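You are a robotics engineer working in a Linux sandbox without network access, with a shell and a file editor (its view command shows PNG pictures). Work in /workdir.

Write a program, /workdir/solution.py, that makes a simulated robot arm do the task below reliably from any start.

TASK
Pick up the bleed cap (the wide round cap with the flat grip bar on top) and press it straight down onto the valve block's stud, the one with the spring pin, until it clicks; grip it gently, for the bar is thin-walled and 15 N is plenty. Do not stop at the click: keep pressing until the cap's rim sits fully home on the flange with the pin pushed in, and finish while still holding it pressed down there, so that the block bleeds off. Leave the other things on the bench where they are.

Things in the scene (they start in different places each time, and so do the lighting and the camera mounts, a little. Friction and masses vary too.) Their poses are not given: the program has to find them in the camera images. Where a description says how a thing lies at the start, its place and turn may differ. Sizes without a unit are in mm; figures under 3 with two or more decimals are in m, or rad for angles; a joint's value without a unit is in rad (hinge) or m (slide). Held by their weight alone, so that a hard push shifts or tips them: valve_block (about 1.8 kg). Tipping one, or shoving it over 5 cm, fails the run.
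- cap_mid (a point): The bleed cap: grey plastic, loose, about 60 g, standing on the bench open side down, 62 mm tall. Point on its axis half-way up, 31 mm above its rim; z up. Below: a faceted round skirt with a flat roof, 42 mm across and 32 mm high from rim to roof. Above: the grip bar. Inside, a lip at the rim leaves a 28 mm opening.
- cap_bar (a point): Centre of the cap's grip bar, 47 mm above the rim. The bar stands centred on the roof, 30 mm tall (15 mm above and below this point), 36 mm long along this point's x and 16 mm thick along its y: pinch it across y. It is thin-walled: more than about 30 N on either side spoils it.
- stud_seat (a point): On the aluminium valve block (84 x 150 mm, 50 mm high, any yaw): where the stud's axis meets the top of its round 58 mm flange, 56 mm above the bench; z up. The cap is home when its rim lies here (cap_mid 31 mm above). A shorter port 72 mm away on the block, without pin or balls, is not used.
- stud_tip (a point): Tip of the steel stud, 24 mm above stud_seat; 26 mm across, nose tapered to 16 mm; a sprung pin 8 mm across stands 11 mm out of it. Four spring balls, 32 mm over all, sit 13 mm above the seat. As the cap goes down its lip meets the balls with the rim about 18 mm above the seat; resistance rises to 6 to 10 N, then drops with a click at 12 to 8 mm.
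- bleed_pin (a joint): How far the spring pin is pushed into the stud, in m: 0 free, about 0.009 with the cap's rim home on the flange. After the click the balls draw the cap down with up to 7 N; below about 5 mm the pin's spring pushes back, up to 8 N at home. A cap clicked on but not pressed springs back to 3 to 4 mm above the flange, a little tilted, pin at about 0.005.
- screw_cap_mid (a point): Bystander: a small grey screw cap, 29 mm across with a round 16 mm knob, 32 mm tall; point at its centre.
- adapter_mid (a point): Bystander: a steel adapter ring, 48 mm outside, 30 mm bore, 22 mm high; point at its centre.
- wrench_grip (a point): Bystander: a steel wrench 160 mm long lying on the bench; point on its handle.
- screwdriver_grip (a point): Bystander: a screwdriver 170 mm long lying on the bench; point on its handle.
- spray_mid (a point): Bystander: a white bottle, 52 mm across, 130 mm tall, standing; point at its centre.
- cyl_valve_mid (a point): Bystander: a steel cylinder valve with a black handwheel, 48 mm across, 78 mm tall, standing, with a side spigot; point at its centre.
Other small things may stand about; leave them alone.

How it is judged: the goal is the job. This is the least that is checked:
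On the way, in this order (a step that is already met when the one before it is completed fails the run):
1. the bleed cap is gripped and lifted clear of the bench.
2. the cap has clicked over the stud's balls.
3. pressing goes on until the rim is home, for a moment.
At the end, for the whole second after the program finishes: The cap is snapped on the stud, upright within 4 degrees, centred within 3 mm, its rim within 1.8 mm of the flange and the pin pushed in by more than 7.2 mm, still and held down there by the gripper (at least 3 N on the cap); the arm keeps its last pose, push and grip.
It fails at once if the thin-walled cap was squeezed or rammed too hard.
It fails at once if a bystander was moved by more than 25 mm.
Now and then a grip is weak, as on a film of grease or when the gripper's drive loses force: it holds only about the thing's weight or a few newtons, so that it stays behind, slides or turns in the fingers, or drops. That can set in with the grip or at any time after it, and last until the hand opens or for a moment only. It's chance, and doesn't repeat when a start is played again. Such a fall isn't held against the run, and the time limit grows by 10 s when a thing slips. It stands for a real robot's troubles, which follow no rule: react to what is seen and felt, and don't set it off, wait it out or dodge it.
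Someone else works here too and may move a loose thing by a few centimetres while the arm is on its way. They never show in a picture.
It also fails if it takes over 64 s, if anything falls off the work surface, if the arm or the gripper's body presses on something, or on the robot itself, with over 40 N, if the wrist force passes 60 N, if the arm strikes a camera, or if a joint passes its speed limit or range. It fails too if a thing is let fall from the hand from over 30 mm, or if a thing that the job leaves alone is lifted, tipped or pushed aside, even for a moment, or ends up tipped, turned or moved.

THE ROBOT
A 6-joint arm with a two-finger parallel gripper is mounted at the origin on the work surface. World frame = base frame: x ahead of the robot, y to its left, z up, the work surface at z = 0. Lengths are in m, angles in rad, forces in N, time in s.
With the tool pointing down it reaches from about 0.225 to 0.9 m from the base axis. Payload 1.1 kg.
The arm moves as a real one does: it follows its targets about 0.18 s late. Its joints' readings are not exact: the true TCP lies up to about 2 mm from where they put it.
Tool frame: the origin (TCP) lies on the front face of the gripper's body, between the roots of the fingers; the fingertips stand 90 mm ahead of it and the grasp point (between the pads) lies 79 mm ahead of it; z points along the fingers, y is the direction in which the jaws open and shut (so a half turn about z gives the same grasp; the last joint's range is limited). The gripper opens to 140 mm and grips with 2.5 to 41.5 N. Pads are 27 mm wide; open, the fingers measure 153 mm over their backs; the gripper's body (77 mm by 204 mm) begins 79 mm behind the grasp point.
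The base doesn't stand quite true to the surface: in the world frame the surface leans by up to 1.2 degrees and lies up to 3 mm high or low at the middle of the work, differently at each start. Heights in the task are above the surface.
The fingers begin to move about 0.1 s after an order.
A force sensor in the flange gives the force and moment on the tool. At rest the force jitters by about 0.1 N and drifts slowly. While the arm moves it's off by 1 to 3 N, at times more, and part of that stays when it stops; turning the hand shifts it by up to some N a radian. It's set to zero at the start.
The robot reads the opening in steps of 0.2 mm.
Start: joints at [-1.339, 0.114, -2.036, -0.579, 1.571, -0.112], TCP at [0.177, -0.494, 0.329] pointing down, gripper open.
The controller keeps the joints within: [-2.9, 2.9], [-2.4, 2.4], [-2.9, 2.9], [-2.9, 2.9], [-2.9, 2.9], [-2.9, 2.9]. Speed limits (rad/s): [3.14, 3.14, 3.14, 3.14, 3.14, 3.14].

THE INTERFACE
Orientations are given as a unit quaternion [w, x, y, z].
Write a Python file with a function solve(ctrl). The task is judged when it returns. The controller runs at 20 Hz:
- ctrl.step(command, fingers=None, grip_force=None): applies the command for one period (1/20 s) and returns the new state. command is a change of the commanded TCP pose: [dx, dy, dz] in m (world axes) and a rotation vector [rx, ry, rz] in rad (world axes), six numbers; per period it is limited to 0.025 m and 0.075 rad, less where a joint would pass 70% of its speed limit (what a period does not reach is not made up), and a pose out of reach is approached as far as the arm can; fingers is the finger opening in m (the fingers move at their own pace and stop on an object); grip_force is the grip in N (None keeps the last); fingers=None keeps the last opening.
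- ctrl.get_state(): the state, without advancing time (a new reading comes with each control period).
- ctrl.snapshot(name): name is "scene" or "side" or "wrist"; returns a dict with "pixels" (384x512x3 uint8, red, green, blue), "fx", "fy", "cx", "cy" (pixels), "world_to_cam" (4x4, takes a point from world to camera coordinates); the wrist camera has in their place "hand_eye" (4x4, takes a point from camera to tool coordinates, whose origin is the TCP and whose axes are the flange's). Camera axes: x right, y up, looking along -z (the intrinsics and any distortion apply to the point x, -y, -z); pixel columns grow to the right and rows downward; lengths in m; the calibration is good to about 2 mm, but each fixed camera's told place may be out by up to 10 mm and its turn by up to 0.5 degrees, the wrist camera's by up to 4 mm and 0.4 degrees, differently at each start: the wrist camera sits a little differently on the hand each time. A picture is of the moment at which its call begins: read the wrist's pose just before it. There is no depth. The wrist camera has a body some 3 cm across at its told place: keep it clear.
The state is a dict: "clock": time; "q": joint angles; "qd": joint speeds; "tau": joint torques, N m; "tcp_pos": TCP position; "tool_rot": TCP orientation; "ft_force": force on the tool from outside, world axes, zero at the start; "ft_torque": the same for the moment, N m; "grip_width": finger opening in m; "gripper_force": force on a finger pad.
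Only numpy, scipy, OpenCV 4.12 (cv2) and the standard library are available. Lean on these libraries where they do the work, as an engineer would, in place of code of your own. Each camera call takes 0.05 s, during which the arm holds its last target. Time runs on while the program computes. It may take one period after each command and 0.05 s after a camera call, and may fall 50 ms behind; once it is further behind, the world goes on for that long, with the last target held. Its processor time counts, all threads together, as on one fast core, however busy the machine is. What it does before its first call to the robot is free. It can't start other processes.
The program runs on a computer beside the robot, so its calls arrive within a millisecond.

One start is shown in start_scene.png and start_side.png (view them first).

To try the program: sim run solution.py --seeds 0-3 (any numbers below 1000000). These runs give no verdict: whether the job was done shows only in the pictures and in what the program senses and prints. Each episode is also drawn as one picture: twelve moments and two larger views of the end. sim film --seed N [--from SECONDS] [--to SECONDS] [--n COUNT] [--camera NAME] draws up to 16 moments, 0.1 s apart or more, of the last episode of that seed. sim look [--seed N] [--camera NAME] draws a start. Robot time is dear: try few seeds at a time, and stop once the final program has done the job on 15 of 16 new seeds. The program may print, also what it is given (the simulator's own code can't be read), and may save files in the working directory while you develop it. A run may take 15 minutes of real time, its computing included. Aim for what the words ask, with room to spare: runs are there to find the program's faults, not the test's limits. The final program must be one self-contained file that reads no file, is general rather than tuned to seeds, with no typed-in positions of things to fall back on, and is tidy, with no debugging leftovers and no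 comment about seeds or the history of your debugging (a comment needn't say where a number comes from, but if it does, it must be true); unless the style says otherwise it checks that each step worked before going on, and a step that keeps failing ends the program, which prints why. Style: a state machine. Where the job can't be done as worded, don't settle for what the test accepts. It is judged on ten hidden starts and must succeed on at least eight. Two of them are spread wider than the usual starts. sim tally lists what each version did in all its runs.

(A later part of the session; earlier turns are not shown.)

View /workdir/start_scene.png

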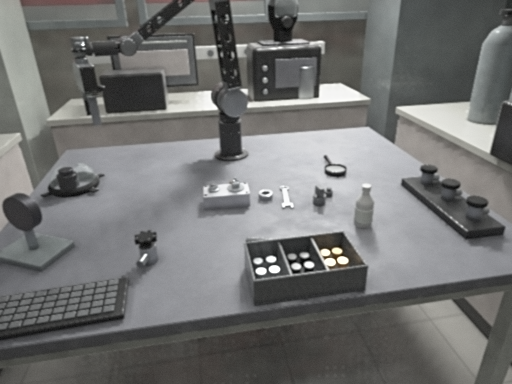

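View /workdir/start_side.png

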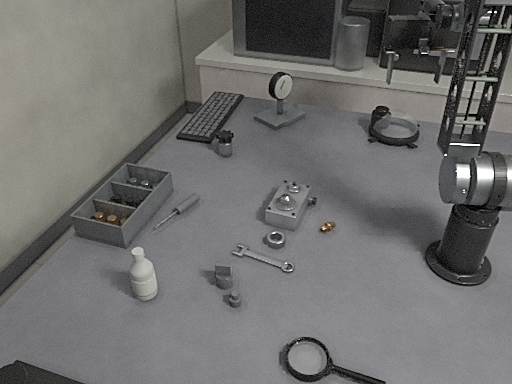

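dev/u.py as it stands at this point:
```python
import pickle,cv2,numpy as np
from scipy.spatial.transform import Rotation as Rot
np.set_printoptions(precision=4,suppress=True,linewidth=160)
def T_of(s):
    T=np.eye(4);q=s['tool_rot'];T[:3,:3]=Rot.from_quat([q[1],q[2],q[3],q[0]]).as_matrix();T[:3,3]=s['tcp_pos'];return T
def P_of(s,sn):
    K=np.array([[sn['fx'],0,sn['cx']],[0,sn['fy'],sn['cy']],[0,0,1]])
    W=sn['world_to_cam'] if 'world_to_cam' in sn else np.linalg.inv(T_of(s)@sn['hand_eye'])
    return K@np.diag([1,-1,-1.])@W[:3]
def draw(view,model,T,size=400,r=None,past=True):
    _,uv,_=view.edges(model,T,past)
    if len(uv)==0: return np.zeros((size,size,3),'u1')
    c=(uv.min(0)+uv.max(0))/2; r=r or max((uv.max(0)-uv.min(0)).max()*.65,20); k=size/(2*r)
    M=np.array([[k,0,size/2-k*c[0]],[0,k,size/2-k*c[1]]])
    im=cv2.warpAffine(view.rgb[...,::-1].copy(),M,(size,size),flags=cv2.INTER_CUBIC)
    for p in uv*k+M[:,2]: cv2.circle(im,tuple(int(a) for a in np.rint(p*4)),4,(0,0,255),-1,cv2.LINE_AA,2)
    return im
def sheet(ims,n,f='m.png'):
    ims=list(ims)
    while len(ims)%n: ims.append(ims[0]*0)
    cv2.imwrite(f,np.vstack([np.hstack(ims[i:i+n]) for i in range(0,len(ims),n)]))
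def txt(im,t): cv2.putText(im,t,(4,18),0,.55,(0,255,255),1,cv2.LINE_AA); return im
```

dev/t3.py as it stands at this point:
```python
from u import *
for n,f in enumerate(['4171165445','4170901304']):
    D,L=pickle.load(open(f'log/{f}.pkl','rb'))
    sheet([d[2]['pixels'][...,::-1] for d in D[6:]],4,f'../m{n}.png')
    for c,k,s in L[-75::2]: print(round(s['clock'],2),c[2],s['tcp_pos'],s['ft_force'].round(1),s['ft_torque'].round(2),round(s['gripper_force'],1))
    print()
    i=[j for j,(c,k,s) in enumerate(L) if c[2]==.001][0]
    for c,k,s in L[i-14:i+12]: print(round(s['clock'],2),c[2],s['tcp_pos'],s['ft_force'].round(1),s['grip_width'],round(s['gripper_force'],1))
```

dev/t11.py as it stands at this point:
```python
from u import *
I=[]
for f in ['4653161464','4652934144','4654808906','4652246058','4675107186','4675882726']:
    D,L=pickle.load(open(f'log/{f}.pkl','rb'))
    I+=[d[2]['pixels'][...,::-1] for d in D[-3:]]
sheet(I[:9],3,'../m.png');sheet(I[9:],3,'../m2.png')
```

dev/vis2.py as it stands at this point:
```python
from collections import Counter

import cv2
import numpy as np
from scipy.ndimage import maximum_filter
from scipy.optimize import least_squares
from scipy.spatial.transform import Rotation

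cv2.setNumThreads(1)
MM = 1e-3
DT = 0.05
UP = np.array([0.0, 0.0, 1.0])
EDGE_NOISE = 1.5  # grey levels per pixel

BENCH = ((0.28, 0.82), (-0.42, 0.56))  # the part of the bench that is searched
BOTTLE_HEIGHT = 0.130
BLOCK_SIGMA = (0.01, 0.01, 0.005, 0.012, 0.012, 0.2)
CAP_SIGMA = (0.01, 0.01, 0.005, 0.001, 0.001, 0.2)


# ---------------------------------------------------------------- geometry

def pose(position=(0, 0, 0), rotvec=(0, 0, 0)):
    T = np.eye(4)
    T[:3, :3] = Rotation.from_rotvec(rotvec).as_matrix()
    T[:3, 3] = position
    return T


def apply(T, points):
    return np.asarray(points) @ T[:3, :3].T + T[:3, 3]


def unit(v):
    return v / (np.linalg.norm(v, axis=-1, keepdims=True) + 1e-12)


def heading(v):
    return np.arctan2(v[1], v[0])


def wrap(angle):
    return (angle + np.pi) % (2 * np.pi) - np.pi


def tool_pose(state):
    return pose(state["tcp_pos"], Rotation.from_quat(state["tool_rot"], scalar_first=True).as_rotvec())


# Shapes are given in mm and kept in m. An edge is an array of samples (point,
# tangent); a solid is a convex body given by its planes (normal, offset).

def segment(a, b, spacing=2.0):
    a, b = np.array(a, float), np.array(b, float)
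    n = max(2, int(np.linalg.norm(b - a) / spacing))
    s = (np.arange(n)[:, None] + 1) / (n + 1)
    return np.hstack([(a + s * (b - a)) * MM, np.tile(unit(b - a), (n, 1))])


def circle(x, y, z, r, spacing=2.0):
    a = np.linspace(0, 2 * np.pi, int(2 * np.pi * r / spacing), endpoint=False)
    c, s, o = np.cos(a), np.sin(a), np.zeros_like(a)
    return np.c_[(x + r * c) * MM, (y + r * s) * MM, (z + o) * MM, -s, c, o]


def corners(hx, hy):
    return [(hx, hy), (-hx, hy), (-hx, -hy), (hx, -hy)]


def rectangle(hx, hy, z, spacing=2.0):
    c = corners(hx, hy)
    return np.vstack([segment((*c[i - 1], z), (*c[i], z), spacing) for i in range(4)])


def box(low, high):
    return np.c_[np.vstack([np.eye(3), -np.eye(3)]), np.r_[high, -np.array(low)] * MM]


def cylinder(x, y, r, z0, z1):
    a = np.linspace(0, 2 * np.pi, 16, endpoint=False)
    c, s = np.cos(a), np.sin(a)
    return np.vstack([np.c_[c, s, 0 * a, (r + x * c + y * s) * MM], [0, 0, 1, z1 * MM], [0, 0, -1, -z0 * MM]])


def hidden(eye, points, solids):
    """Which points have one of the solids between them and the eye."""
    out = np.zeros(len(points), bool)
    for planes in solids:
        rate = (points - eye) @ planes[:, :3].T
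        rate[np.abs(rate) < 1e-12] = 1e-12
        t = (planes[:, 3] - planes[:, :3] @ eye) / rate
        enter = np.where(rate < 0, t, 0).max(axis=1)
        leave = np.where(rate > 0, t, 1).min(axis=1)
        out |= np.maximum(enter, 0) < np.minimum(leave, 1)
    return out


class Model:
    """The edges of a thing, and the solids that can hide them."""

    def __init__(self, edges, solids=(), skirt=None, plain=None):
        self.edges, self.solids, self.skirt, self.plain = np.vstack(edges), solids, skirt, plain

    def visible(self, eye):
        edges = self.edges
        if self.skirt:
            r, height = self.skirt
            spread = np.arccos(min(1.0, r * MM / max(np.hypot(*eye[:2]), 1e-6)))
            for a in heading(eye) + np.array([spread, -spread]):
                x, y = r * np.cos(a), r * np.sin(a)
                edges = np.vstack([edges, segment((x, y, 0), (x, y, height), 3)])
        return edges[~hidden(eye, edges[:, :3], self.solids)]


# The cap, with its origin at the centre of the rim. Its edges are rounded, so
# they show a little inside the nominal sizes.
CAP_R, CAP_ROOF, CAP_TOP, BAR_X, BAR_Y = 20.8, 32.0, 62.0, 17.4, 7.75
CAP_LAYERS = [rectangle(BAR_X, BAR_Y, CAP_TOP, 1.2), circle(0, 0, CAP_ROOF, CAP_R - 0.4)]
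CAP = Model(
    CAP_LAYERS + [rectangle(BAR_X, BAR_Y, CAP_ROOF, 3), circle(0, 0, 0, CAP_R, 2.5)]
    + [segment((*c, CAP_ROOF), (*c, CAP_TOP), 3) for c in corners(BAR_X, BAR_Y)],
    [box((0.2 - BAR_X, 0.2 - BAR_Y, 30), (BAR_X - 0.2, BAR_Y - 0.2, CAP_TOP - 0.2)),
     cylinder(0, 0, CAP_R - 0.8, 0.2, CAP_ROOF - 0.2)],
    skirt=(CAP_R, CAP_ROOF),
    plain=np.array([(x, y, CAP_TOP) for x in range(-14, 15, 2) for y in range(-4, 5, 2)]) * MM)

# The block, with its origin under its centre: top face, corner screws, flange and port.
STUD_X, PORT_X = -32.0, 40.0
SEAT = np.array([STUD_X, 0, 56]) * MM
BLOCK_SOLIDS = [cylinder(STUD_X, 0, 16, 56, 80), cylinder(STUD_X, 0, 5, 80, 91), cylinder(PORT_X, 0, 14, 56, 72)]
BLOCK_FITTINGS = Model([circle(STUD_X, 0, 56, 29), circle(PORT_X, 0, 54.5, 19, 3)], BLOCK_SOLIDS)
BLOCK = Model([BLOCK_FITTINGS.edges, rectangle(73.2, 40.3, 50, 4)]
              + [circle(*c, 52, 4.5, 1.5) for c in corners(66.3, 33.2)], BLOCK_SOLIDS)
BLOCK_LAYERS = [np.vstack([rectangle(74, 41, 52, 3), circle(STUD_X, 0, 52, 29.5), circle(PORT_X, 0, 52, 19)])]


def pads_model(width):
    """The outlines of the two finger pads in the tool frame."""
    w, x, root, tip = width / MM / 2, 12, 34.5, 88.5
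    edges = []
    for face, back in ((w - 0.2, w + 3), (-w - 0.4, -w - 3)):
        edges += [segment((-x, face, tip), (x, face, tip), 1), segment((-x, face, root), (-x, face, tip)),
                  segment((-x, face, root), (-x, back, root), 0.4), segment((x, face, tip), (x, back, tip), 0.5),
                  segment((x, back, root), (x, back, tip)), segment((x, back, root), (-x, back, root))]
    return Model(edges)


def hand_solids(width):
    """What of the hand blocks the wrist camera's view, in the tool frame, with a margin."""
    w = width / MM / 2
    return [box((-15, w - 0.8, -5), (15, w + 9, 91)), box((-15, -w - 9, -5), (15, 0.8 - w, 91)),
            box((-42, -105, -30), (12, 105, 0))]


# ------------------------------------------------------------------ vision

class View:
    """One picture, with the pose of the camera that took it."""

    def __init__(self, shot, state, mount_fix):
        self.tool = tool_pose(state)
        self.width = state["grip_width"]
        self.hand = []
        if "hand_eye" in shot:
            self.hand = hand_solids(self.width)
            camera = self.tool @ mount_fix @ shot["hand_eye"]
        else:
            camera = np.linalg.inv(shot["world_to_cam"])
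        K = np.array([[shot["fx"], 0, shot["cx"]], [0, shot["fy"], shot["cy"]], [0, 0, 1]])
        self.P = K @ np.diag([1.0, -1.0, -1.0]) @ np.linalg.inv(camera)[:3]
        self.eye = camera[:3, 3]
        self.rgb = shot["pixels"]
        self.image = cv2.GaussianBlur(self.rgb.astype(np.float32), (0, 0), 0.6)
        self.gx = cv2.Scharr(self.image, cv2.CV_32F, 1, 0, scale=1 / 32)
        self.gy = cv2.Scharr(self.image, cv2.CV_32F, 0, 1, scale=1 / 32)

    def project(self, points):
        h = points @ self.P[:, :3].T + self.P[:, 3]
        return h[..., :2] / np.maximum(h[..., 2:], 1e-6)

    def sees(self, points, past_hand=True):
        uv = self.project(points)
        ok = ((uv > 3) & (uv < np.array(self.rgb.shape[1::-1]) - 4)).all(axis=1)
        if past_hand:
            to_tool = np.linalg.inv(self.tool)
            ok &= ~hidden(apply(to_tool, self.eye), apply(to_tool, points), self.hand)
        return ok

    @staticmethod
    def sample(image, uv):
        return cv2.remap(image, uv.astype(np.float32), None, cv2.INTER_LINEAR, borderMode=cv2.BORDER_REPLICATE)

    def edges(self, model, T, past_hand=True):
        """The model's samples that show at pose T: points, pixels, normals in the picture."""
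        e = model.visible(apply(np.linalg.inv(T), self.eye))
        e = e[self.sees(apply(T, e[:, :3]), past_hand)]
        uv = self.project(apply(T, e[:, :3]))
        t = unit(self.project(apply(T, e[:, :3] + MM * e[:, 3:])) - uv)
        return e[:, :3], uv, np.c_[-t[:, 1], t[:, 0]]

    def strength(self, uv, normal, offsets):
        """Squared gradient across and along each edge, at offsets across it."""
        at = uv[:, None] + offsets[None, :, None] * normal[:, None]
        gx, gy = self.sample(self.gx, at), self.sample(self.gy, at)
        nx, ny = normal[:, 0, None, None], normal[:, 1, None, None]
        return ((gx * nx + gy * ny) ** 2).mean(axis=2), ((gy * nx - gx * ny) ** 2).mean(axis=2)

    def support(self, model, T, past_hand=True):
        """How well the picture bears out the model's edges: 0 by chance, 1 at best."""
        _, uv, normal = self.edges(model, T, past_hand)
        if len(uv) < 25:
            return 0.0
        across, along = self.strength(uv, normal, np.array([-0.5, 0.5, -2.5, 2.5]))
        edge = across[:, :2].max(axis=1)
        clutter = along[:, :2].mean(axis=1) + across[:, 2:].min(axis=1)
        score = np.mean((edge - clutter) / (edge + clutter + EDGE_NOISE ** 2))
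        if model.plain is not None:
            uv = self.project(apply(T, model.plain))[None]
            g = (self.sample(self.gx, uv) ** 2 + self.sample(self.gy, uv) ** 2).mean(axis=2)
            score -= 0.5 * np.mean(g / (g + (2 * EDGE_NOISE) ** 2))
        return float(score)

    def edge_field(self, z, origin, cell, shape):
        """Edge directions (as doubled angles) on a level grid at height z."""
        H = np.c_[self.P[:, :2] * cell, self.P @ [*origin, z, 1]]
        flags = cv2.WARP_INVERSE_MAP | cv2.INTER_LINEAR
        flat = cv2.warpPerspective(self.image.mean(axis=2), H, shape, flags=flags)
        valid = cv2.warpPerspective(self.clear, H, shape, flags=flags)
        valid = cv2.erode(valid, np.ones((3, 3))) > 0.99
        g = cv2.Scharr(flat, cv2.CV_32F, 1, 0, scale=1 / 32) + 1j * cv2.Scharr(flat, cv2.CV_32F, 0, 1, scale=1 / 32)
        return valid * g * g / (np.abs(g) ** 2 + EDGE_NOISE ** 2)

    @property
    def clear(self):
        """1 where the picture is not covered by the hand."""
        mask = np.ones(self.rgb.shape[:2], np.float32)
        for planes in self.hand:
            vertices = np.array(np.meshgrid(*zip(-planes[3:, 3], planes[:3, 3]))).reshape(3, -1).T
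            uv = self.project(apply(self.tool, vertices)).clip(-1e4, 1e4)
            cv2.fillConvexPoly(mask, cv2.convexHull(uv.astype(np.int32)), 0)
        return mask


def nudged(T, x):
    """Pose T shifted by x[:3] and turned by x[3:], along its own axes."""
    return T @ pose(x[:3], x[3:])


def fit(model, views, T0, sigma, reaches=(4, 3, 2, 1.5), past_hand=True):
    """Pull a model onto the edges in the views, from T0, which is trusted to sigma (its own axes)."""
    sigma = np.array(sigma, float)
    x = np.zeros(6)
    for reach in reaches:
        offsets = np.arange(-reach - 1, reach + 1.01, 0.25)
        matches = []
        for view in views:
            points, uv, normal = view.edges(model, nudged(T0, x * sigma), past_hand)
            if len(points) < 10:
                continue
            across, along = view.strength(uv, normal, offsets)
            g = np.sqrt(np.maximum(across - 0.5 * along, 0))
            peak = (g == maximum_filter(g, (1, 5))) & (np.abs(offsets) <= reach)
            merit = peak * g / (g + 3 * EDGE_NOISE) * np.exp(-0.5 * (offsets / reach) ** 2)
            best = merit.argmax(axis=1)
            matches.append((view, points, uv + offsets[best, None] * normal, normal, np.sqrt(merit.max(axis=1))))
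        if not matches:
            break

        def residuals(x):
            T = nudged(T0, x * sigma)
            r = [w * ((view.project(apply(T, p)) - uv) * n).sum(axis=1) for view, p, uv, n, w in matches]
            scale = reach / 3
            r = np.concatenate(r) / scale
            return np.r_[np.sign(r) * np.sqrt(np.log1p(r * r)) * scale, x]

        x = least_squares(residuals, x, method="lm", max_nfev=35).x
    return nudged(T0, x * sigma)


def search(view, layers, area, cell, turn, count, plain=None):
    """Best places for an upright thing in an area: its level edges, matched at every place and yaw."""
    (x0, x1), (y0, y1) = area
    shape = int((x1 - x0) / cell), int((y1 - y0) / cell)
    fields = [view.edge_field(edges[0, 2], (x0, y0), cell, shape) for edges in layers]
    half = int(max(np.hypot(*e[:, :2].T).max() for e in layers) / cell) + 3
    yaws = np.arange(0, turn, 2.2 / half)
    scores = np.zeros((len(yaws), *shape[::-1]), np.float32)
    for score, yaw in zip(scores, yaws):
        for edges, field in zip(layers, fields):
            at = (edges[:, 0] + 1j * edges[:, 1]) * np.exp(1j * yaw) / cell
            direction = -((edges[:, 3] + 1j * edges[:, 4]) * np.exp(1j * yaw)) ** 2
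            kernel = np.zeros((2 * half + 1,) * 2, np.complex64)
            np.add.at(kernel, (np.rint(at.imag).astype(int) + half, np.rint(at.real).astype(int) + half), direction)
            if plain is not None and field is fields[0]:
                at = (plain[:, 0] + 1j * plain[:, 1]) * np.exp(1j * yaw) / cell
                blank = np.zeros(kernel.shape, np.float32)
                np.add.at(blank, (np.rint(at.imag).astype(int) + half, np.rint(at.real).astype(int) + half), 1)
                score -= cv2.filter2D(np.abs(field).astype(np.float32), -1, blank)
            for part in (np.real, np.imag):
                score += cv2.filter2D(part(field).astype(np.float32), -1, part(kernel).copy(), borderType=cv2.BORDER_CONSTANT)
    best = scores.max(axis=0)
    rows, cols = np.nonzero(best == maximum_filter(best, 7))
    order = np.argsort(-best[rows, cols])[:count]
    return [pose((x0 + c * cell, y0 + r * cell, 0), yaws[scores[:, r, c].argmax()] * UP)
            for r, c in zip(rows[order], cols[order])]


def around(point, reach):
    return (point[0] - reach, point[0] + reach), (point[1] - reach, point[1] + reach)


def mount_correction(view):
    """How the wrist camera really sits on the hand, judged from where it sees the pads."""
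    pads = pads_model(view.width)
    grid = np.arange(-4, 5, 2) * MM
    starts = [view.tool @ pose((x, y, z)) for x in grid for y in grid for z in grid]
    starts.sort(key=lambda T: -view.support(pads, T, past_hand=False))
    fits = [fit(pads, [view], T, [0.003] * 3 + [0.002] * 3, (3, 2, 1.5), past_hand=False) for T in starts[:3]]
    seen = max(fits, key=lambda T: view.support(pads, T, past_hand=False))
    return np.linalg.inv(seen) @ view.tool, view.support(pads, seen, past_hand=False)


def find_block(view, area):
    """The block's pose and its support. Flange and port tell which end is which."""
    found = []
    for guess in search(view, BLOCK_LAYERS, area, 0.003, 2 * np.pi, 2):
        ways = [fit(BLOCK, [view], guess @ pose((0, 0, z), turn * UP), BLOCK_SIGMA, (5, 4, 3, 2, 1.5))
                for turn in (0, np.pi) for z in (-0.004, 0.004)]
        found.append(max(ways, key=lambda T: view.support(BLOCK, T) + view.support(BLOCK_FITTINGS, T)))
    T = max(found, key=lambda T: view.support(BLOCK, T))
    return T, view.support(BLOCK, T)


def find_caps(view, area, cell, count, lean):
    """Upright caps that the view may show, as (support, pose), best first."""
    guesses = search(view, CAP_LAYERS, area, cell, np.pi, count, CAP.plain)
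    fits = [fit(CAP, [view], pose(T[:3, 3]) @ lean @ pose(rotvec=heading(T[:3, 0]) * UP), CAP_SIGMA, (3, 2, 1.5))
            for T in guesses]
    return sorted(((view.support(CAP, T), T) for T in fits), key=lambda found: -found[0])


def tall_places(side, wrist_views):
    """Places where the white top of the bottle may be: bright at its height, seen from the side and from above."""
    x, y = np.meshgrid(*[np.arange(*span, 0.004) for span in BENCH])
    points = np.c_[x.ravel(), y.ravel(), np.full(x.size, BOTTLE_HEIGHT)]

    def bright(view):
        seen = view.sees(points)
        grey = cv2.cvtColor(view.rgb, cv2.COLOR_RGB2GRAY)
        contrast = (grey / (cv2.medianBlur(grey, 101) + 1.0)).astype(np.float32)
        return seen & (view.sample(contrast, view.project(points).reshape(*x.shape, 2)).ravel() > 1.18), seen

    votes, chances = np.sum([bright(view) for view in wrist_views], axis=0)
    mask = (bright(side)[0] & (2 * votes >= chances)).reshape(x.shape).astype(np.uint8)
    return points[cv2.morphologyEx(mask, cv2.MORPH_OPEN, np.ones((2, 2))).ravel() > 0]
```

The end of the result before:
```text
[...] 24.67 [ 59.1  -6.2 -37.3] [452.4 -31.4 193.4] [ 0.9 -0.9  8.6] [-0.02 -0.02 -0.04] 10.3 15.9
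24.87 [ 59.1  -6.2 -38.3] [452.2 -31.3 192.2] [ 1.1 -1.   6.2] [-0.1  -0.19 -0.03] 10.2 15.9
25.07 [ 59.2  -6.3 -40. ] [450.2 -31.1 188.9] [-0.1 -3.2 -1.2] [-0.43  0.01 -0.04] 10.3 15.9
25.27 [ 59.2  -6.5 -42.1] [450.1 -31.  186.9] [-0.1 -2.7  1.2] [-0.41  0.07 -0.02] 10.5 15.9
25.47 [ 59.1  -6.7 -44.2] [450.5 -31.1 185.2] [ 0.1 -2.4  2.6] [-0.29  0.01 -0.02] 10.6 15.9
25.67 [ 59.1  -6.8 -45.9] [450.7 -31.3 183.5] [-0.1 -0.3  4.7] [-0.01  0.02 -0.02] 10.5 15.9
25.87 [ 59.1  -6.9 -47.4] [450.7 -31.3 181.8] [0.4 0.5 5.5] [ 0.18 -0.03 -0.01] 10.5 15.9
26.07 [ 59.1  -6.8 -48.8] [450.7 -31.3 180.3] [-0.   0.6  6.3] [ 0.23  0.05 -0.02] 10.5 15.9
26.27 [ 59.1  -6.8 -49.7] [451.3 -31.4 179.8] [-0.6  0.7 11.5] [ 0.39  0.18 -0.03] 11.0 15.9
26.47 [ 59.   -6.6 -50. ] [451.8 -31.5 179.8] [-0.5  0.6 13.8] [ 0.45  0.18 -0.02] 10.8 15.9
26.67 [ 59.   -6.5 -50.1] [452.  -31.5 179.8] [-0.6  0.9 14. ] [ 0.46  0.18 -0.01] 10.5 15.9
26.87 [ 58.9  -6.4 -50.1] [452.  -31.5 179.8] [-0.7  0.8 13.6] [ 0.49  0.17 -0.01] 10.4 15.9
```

```bash
cd /workdir/dev; cat > t12.py <<'E'
from u import *; from scipy.optimize import least_squares
S=[l[2] for f in ['4171165445','4170901304'] for l in pickle.load(open(f'log/{f}.pkl','rb'))[1][::5]]
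A=[];b=[]
for s in S:
    q=s['q'];T=T_of(s);r=np.array([np.cos(q[0]),np.sin(q[0]),0]);t=np.array([-r[1],r[0],0]);z=np.array([0,0,1.])
    d=lambda a:np.sin(a)*r+np.cos(a)*z
    a2=q[1];a3=a2-q[2];a4=a3+q[3]
    A.append(np.c_[z,t,d(a2),d(a3),d(a4),T[:3,2]]);b.append(T[:3,3])
A=np.vstack(A);b=np.concatenate(b);x=np.linalg.lstsq(A,b,rcond=None)[0];print(x,np.abs(A@x-b).max())
E
python3 t12.py
cat > lying.py <<'E'

def changed_places(before, after, count):
    """Where two surveys from the same stops differ most, on the level of a lying cap."""
    x, y = np.meshgrid(*[np.arange(*span, 0.003) for span in BENCH])
    points = np.c_[x.ravel(), y.ravel(), np.full(x.size, CAP_R * MM)]
    total, chances = np.zeros(x.shape), np.zeros(x.shape)
    for pair in zip(before, after):
        old, new = [v.sample(v.contrast, v.project(points).reshape(*x.shape, 2)) for v in pair]
        seen = (pair[0].sees(points) & pair[1].sees(points)).reshape(x.shape)
        total += seen * np.clip(np.abs(new - old) - 0.03, 0, 0.1)
        chances += seen
    change = cv2.GaussianBlur(total / np.maximum(chances, 1), (0, 0), 5)
    peaks = np.flatnonzero(change == maximum_filter(change, 15))
    return points[peaks[np.argsort(-change.ravel()[peaks])[:count]]]


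def lying_pose(yaw, roll):
    """The cap on its side, resting on the edge of its roof and on its bar, which points along yaw."""
    dip = np.arctan2(CAP_R - BAR_X * abs(np.cos(roll)) - BAR_Y * abs(np.sin(roll)), CAP_TOP - CAP_ROOF)
    return (pose(CAP_R * MM * np.cos(dip) * UP, yaw * UP) @ pose(rotvec=(0, np.pi / 2 + dip, 0))
            @ pose(-CAP_ROOF * MM * UP, roll * UP))


def find_lying_cap(view, point, reach):
    """The best match of a cap on its side near a point of the bench, as (support, pose)."""
    cell, half = 0.0015, 32
    n = int(reach / cell) + half
    origin = point[:2] - n * cell
    level = point[2] + CAP_R * MM
    field = view.edge_field(level, origin, cell, (2 * n + 1,) * 2)
    guesses = []
    for yaw in np.arange(0, 2 * np.pi, np.pi / 12):
        for roll in np.arange(4) * np.pi / 4:
            T = pose(point) @ lying_pose(yaw, roll)
            edges = LYING_CAP.visible(apply(np.linalg.inv(T), view.eye))
            ends = apply(T, np.stack([edges[:, :3], edges[:, :3] + MM * edges[:, 3:]])) - view.eye
            ends = view.eye + ends * (level - view.eye[2]) / ends[..., 2:] - point
            ends = ends[..., 0] + 1j * ends[..., 1]
            score = correlate(field, ends[0] / cell, ends[1] - ends[0], half)[half:-half, half:-half]
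            _, best, _, at = cv2.minMaxLoc(score)
            guesses.append((best / np.sqrt(len(edges)), pose((*(np.array(at) + half - n) * cell, 0)) @ T))
    guesses.sort(key=lambda guess: -guess[0])
    fits = [fit(LYING_CAP, [view], T, LYING_SIGMA, (3, 2, 1.5)) for _, T in guesses[:4]]
    return max(((view.support(LYING_CAP, T), T) for T in fits), key=lambda found: found[0])

E
python3 - <<'E'
s=open('vis2.py').read()
a=s.index("def search(");b=s.index("def around(")
s=s[:a]+'''def correlate(field, at, tangents, half):
    """Match edge samples (complex places in cells, complex tangents) with an edge field at every shift."""
    kernel = np.zeros((2 * half + 1,) * 2, np.complex64)
    rows, cols = [np.rint(part).astype(int).clip(-half, half) + half for part in (at.imag, at.real)]
    np.add.at(kernel, (rows, cols), -np.exp(2j * np.angle(tangents)))
    return sum(cv2.filter2D(part(field).astype(np.float32), -1, part(kernel).copy(), borderType=cv2.BORDER_CONSTANT)
               for part in (np.real, np.imag))


def search(view, layers, area, floor, cell, turn, count, plain=None):
    """Best places for an upright thing in an area: its level edges, matched at every place and yaw."""
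    (x0, x1), (y0, y1) = area
    shape = int((x1 - x0) / cell), int((y1 - y0) / cell)
    fields = [view.edge_field(floor + edges[0, 2], (x0, y0), cell, shape) for edges in layers]
    half = int(max(np.hypot(*e[:, :2].T).max() for e in layers) / cell) + 3
    yaws = np.arange(0, turn, 2.2 / half)
    scores = np.zeros((len(yaws), *shape[::-1]), np.float32)
    for score, spin in zip(scores, np.exp(1j * yaws)):
        for e, field in zip(layers, fields):
            score += correlate(field, (e[:, 0] + 1j * e[:, 1]) * spin / cell, (e[:, 3] + 1j * e[:, 4]) * spin, half)
        if plain is not None:  # an edge of any direction on the plain face counts against the match
            score += correlate(np.abs(fields[0]), (plain[:, 0] + 1j * plain[:, 1]) * spin / cell, 1, half)
    best = scores.max(axis=0)
    rows, cols = np.nonzero(best == maximum_filter(best, 7))
    order = np.argsort(-best[rows, cols])[:count]
    return [pose((x0 + c * cell, y0 + r * cell, floor), yaws[scores[:, r, c].argmax()] * UP)
            for r, c in zip(rows[order], cols[order])]


'''+s[b:]
s=s.replace("BLOCK_LAYERS, area, 0.003","BLOCK_LAYERS, area, 0, 0.003").replace("def find_caps(view, area, cell","def find_caps(view, area, floor, cell").replace("CAP_LAYERS, area, cell","CAP_LAYERS, area, floor, cell")
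s=s.replace('''        grey = cv2.cvtColor(view.rgb, cv2.COLOR_RGB2GRAY)
        contrast = (grey / (cv2.medianBlur(grey, 101) + 1.0)).astype(np.float32)
        return seen & (view.sample(contrast,''','''        return seen & (view.sample(view.contrast,''')
s=s.replace('''    @property
    def clear''','''    @cached_property
    def contrast(self):
        """Brightness as a multiple of the surrounding bench's."""
        grey = cv2.cvtColor(self.rgb, cv2.COLOR_RGB2GRAY)
        return (grey / (cv2.medianBlur(grey, 101) + 1.0)).astype(np.float32)

    @cached_property
    def clear''').replace("from collections import Counter\n","from collections import Counter\nfrom functools import cached_property\n")
s=s.replace("\n# The block, with","LYING_CAP = Model([CAP.edges, circle(0, 0, 0, 14, 2)], CAP.solids, CAP.skirt)\n\n# The block, with")
s=s.replace("CAP_SIGMA = (","LYING_SIGMA = (0.004, 0.004, 0.004, 0.1, 0.1, 0.3)\nCAP_SIGMA = (")
open('vis2.py','w').write(s+open('lying.py').read())
E
cat > t13.py <<'E'
from u import *; from vis2 import *; import time
I=[]
for f in ['4653161464','4652934144','4654808906','4652246058','4675107186','4675882726']:
    D,L=pickle.load(open(f'log/{f}.pkl','rb'));F,_=mount_correction(View(D[1][2],D[1][1],np.eye(4)))
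    A=[View(d[2],d[1],F) for d in D[2:5]];B=[View(d[2],d[1],F) for d in D[-3:]];t=time.time()
    P=changed_places(A,B,4);print(f,time.time()-t);R=[]
    for p in P:
        p=p*[1,1,0];ring=p+circle(0,0,20,35,10)[:,:3]
        v=max(B,key=lambda v:v.sees(ring).mean()-np.linalg.norm(v.eye-p))
        s,T=find_lying_cap(v,p,.035);print(p,round(s,2),apply(T,[0,0,.032]),T[:3,2],T[2,0].round(2));R.append(txt(draw(v,LYING_CAP,T,300),f'{s:.2f}'))
    print(time.time()-t);I+=R
sheet(I,4,'../m.png')
E
python3 t13.py
```

View /workdir/m.png

```text
[0.2455 0.0587 0.4368 0.3802 0.1538 0.1427] 1.2212453270876722e-15
4653161464 0.18350553512573242
[0.652 0.153 0.   ] 0.5 [0.6185 0.1812 0.0212] [ 0.4679 -0.8649 -0.1817] -0.73
[0.592 0.24  0.   ] 0.24 [0.6121 0.2111 0.0207] [-0.4324  0.8229 -0.3686] 0.02
[0.466 0.558 0.   ] 0.3 [0.4674 0.5845 0.0205] [-0.4591 -0.7718 -0.4399] 0.02
[ 0.763 -0.378  0.   ] 0.35 [ 0.7508 -0.3939  0.0191] [ 0.2344  0.8621 -0.4492] 0.04
1.4216394424438477
4652934144 0.16461968421936035
[0.538 0.201 0.   ] 0.63 [0.5087 0.2098 0.0221] [-0.94   -0.0027 -0.3413] 0.12
[0.568 0.165 0.   ] 0.37 [0.5374 0.1876 0.022 ] [-0.9993 -0.0378 -0.0029] -0.99
[0.487 0.54  0.   ] 0.34 [0.5203 0.5754 0.0188] [-0.0048 -0.8476 -0.5306] -0.03
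[0.49  0.138 0.   ] 0.46 [0.5001 0.1481 0.0205] [-0.2344 -0.9615 -0.1436] -0.82
1.4222631454467773
4654808906 0.16360688209533691
[0.682 0.105 0.   ] 0.53 [0.6703 0.13   0.0216] [ 0.9612  0.2557 -0.1032] -0.99
[0.577 0.093 0.   ] 0.22 [0.6125 0.0986 0.0266] [0.9734 0.2232 0.0519] -0.77
[0.73  0.558 0.   ] 0.47 [0.7317 0.5857 0.016 ] [-0.0112 -0.8433 -0.5373] 0.16
[0.769 0.018 0.   ] 0.45 [ 0.7687 -0.0042  0.024 ] [-0.9957  0.0093 -0.092 ] 0.73
1.3518927097320557
4652246058 0.15732574462890625
[0.574 0.339 0.   ] 0.12 [0.5481 0.3046 0.0206] [ 0.4569 -0.8859 -0.0797] -1.0
[ 0.484 -0.159  0.   ] 0.65 [ 0.4645 -0.1687  0.0153] [-0.7467 -0.5202 -0.4146] -0.07
[ 0.664 -0.399  0.   ] 0.5 [ 0.6893 -0.4055  0.019 ] [ 0.6582  0.6532 -0.3744] -0.12
[0.343 0.054 0.   ] 0.49 [0.3613 0.0315 0.021 ] [-0.9009 -0.1929 -0.3889] -0.13
1.3531553745269775
4675107186 0.1680600643157959
[ 0.436 -0.072  0.   ] 0.43 [ 0.4187 -0.0443  0.0199] [-0.3066 -0.9486 -0.078 ] 0.75
[0.61  0.279 0.   ] 0.29 [0.6442 0.3051 0.0217] [ 0.9983  0.0052 -0.0589] -1.0
[ 0.475 -0.117  0.   ] 0.5 [ 0.4952 -0.1047  0.0214] [ 0.4657  0.8753 -0.1301] -0.76
[0.454 0.558 0.   ] 0.34 [0.4603 0.5912 0.0175] [-0.2798 -0.9454 -0.1669] -0.99
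1.4274723529815674
4675882726 0.1742403507232666
[0.484 0.159 0.   ] 0.55 [0.4594 0.1672 0.0202] [-0.7208  0.5805 -0.3789] 0.12
[0.469 0.549 0.   ] 0.29 [0.4795 0.5759 0.0264] [0.7604 0.6493 0.0152] -1.0
[0.766 0.099 0.   ] 0.36 [0.738  0.0925 0.0225] [-0.9971 -0.0077 -0.0759] -0.58
[0.382 0.201 0.   ] 0.34 [0.4002 0.1845 0.0197] [ 0.2337  0.9614 -0.1454] -0.98
1.4876267910003662
```

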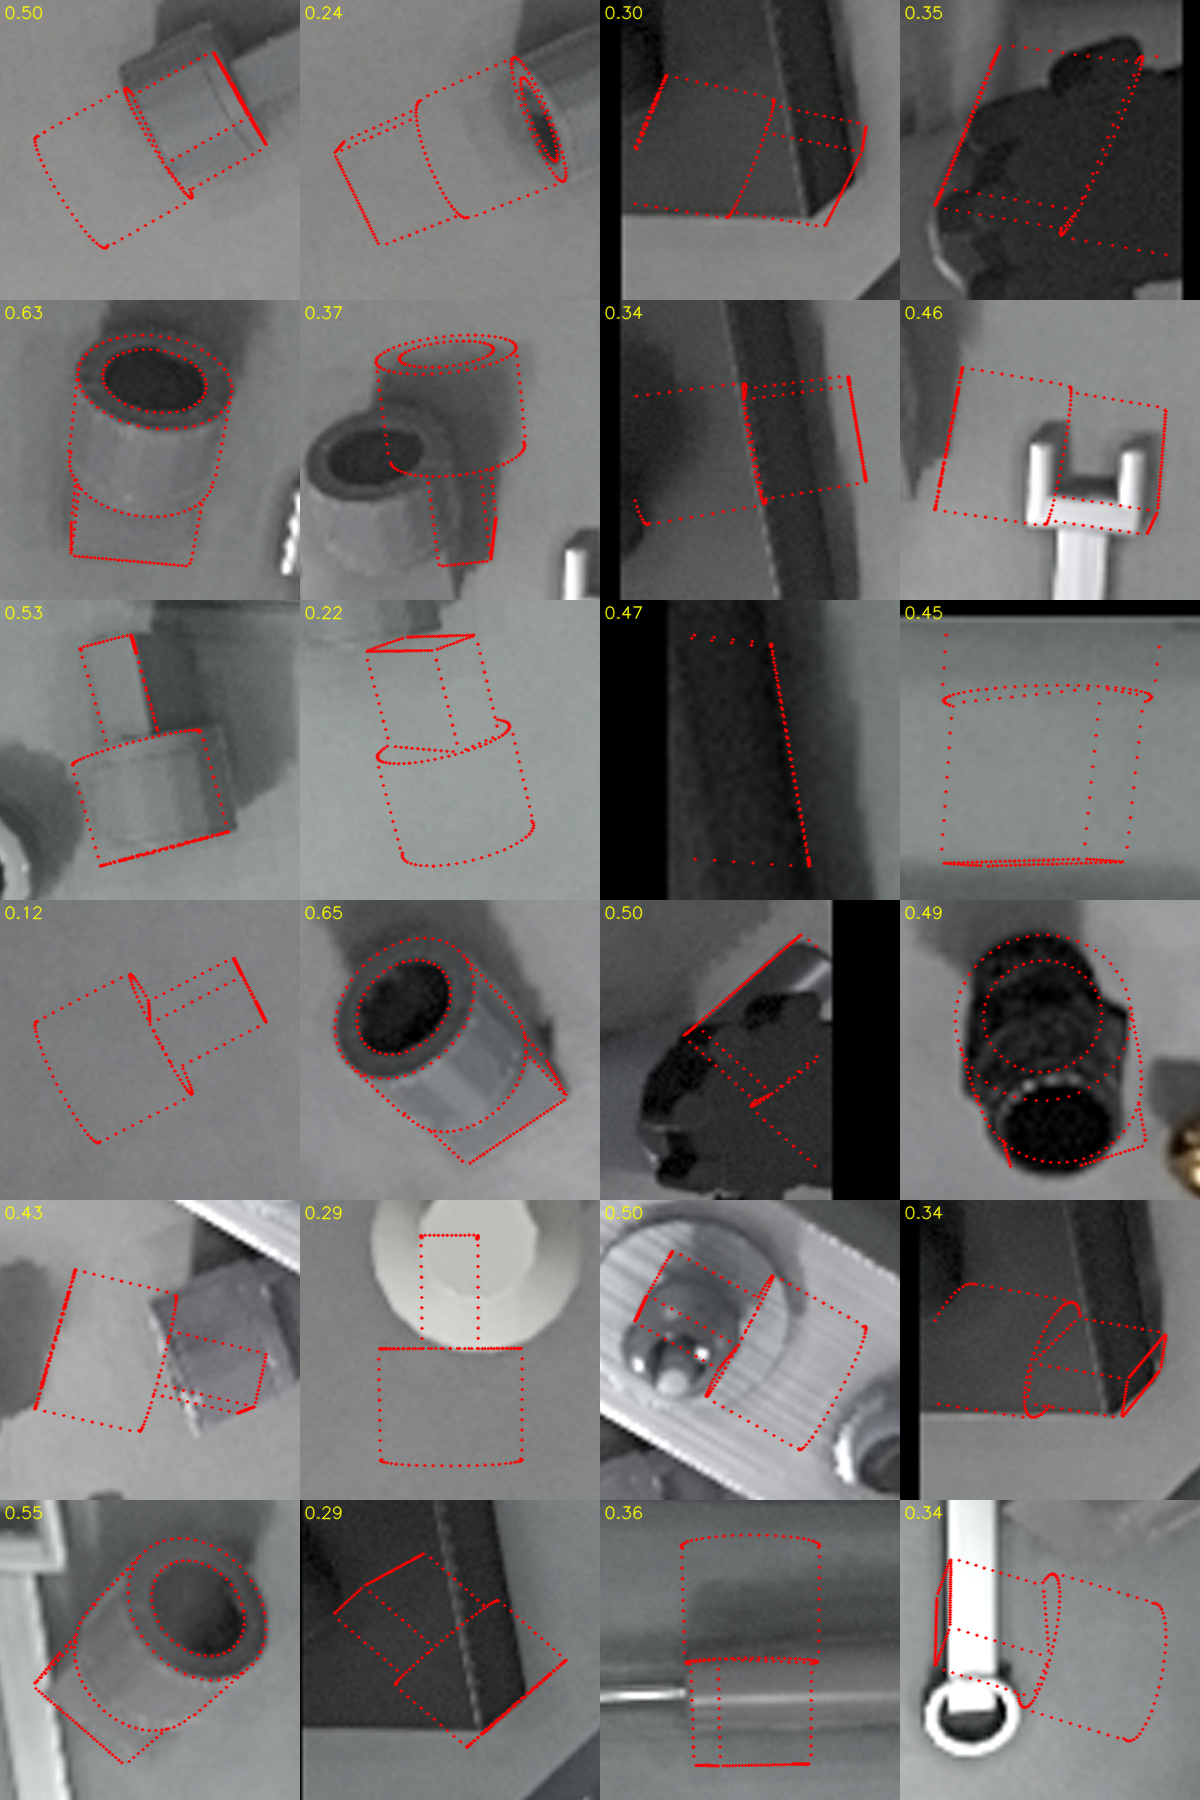

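```bash
cd /workdir/dev; python3 - <<'E'
s=open('vis2.py').read()
a=s.index("def find_lying_cap(")
s=s[:a]+'''def find_lying_cap(before, after, point):
    """The best match near a point for a cap on its side that was not there before, as (support, pose)."""
    cell, half, reach = 0.002, 24, 26
    grid = point[2] + CAP_R * MM, point[:2] - (half + reach) * cell, cell, (2 * (half + reach) + 1,) * 2
    ring = point + circle(0, 0, CAP_R, 40, 10)[:, :3]
    pairs = sorted(zip(before, after), key=lambda pair: np.linalg.norm(pair[1].eye - point) - pair[1].sees(ring).mean())
    pairs = [pair for pair in pairs[:2] if pair[1].sees(ring).mean() > 0.3] or pairs[:1]
    fields = [new.edge_field(*grid) - 0.5 * old.edge_field(*grid) for old, new in pairs]
    guesses = []
    for yaw, roll in product(np.arange(24) * np.pi / 12, np.arange(4) * np.pi / 4):
        T = pose(point) @ lying_pose(yaw, roll)
        score = 0
        for (_, view), field in zip(pairs, fields):
            edges = LYING_CAP.visible(apply(np.linalg.inv(T), view.eye))
            rays = apply(T, np.stack([edges[:, :3], edges[:, :3] + MM * edges[:, 3:]])) - view.eye
            at, ahead = (view.eye + rays * (grid[0] - view.eye[2]) / rays[..., 2:] - point) @ [1, 1j, 0] / cell
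            _, apart = np.unique(np.round(at), return_index=True)
            score += correlate(field, at[apart], (ahead - at)[apart], half)[half:-half, half:-half] / len(apart) ** 0.5
        _, best, _, (col, row) = cv2.minMaxLoc(score)
        guesses.append((best, pose(((col - reach) * cell, (row - reach) * cell, 0)) @ T))
    guesses.sort(key=lambda guess: -guess[0])
    found = []
    for _, T in guesses[:4]:
        T = fit(LYING_CAP, [new for _, new in pairs], T, LYING_SIGMA, (3, 2, 1.5))
        gains = [new.support(LYING_CAP, T) - max(old.support(LYING_CAP, T), 0) for old, new in pairs]
        found.append(((max(gains) + np.mean(gains)) / 2, T))
    return max(found, key=lambda match: match[0])

'''
s=s.replace("from functools import cached_property\n","from functools import cached_property\nfrom itertools import product\n")
open('vis2.py','w').write(s)
s=open('t13.py').read().replace("find_lying_cap(v,p,.035)","find_lying_cap(A,B,p)").replace("A,B,4","A,B,3").replace("sheet(I,4","sheet(I,6")
open('t13.py','w').write(s)
E
python3 t13.py
```

View /workdir/m.png

```text
4653161464 0.17233848571777344
[0.652 0.153 0.   ] 0.45 [0.6388 0.1545 0.0197] [ 0.4569 -0.8825 -0.1116] -0.99
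[0.592 0.24  0.   ] 0.17 [0.6261 0.1879 0.0176] [ 0.4405 -0.8066 -0.3943] 0.05
[0.466 0.558 0.   ] 0.06 [0.4717 0.5872 0.0234] [ 0.0062  0.9993 -0.0365] -0.99
1.4136700630187988
4652934144 0.15661954879760742
[0.538 0.201 0.   ] 0.57 [0.5088 0.2097 0.021 ] [-0.9448 -0.0057 -0.3275] 0.02
[0.568 0.165 0.   ] 0.36 [0.5313 0.2077 0.0242] [-0.9931 -0.0358 -0.1114] -0.67
[0.487 0.54  0.   ] 0.19 [0.4809 0.5797 0.0215] [-0.6164 -0.705  -0.3507] 0.07
1.4152617454528809
4654808906 0.1690077781677246
[0.682 0.105 0.   ] 0.5 [0.6716 0.1177 0.0212] [ 0.9923  0.0581 -0.1091] -0.99
[0.577 0.093 0.   ] 0.12 [0.6041 0.1048 0.0219] [-0.9466 -0.2939 -0.1326] -0.7
[0.73  0.558 0.   ] 0.03 [0.7316 0.5117 0.0195] [-0.2593  0.8762 -0.4062] 0.2
1.4333977699279785
4652246058 0.16360139846801758
[0.574 0.339 0.   ] 0.05 [0.6219 0.3318 0.0181] [-0.9599 -0.2691 -0.0787] -0.7
[ 0.484 -0.159  0.   ] 0.62 [ 0.4636 -0.1685  0.016 ] [-0.7616 -0.5149 -0.3933] -0.22
[ 0.664 -0.399  0.   ] 0.01 [ 0.6641 -0.3548  0.0194] [-0.8447 -0.5254 -0.1019] -0.99
1.4382543563842773
4675107186 0.15967559814453125
[ 0.436 -0.072  0.   ] 0.64 [ 0.4286 -0.0797  0.016 ] [ 0.2362 -0.8865 -0.3978] -0.05
[0.61  0.279 0.   ] 0.13 [0.6135 0.2552 0.0189] [-0.9522 -0.3002 -0.0566] 0.75
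[ 0.475 -0.117  0.   ] 0.64 [ 0.4294 -0.0788  0.0173] [ 0.2225 -0.8822 -0.415 ] -0.05
1.6531603336334229
4675882726 0.16144132614135742
[0.484 0.159 0.   ] 0.57 [0.4589 0.1662 0.0176] [-0.7405  0.5301 -0.413 ] -0.07
[0.469 0.549 0.   ] 0.01 [0.4632 0.5888 0.0199] [-0.2418  0.9612 -0.1328] -0.98
[0.766 0.099 0.   ] 0.09 [0.7482 0.0486 0.0163] [-0.8954 -0.0098 -0.4453] 0.0
1.4516503810882568
```

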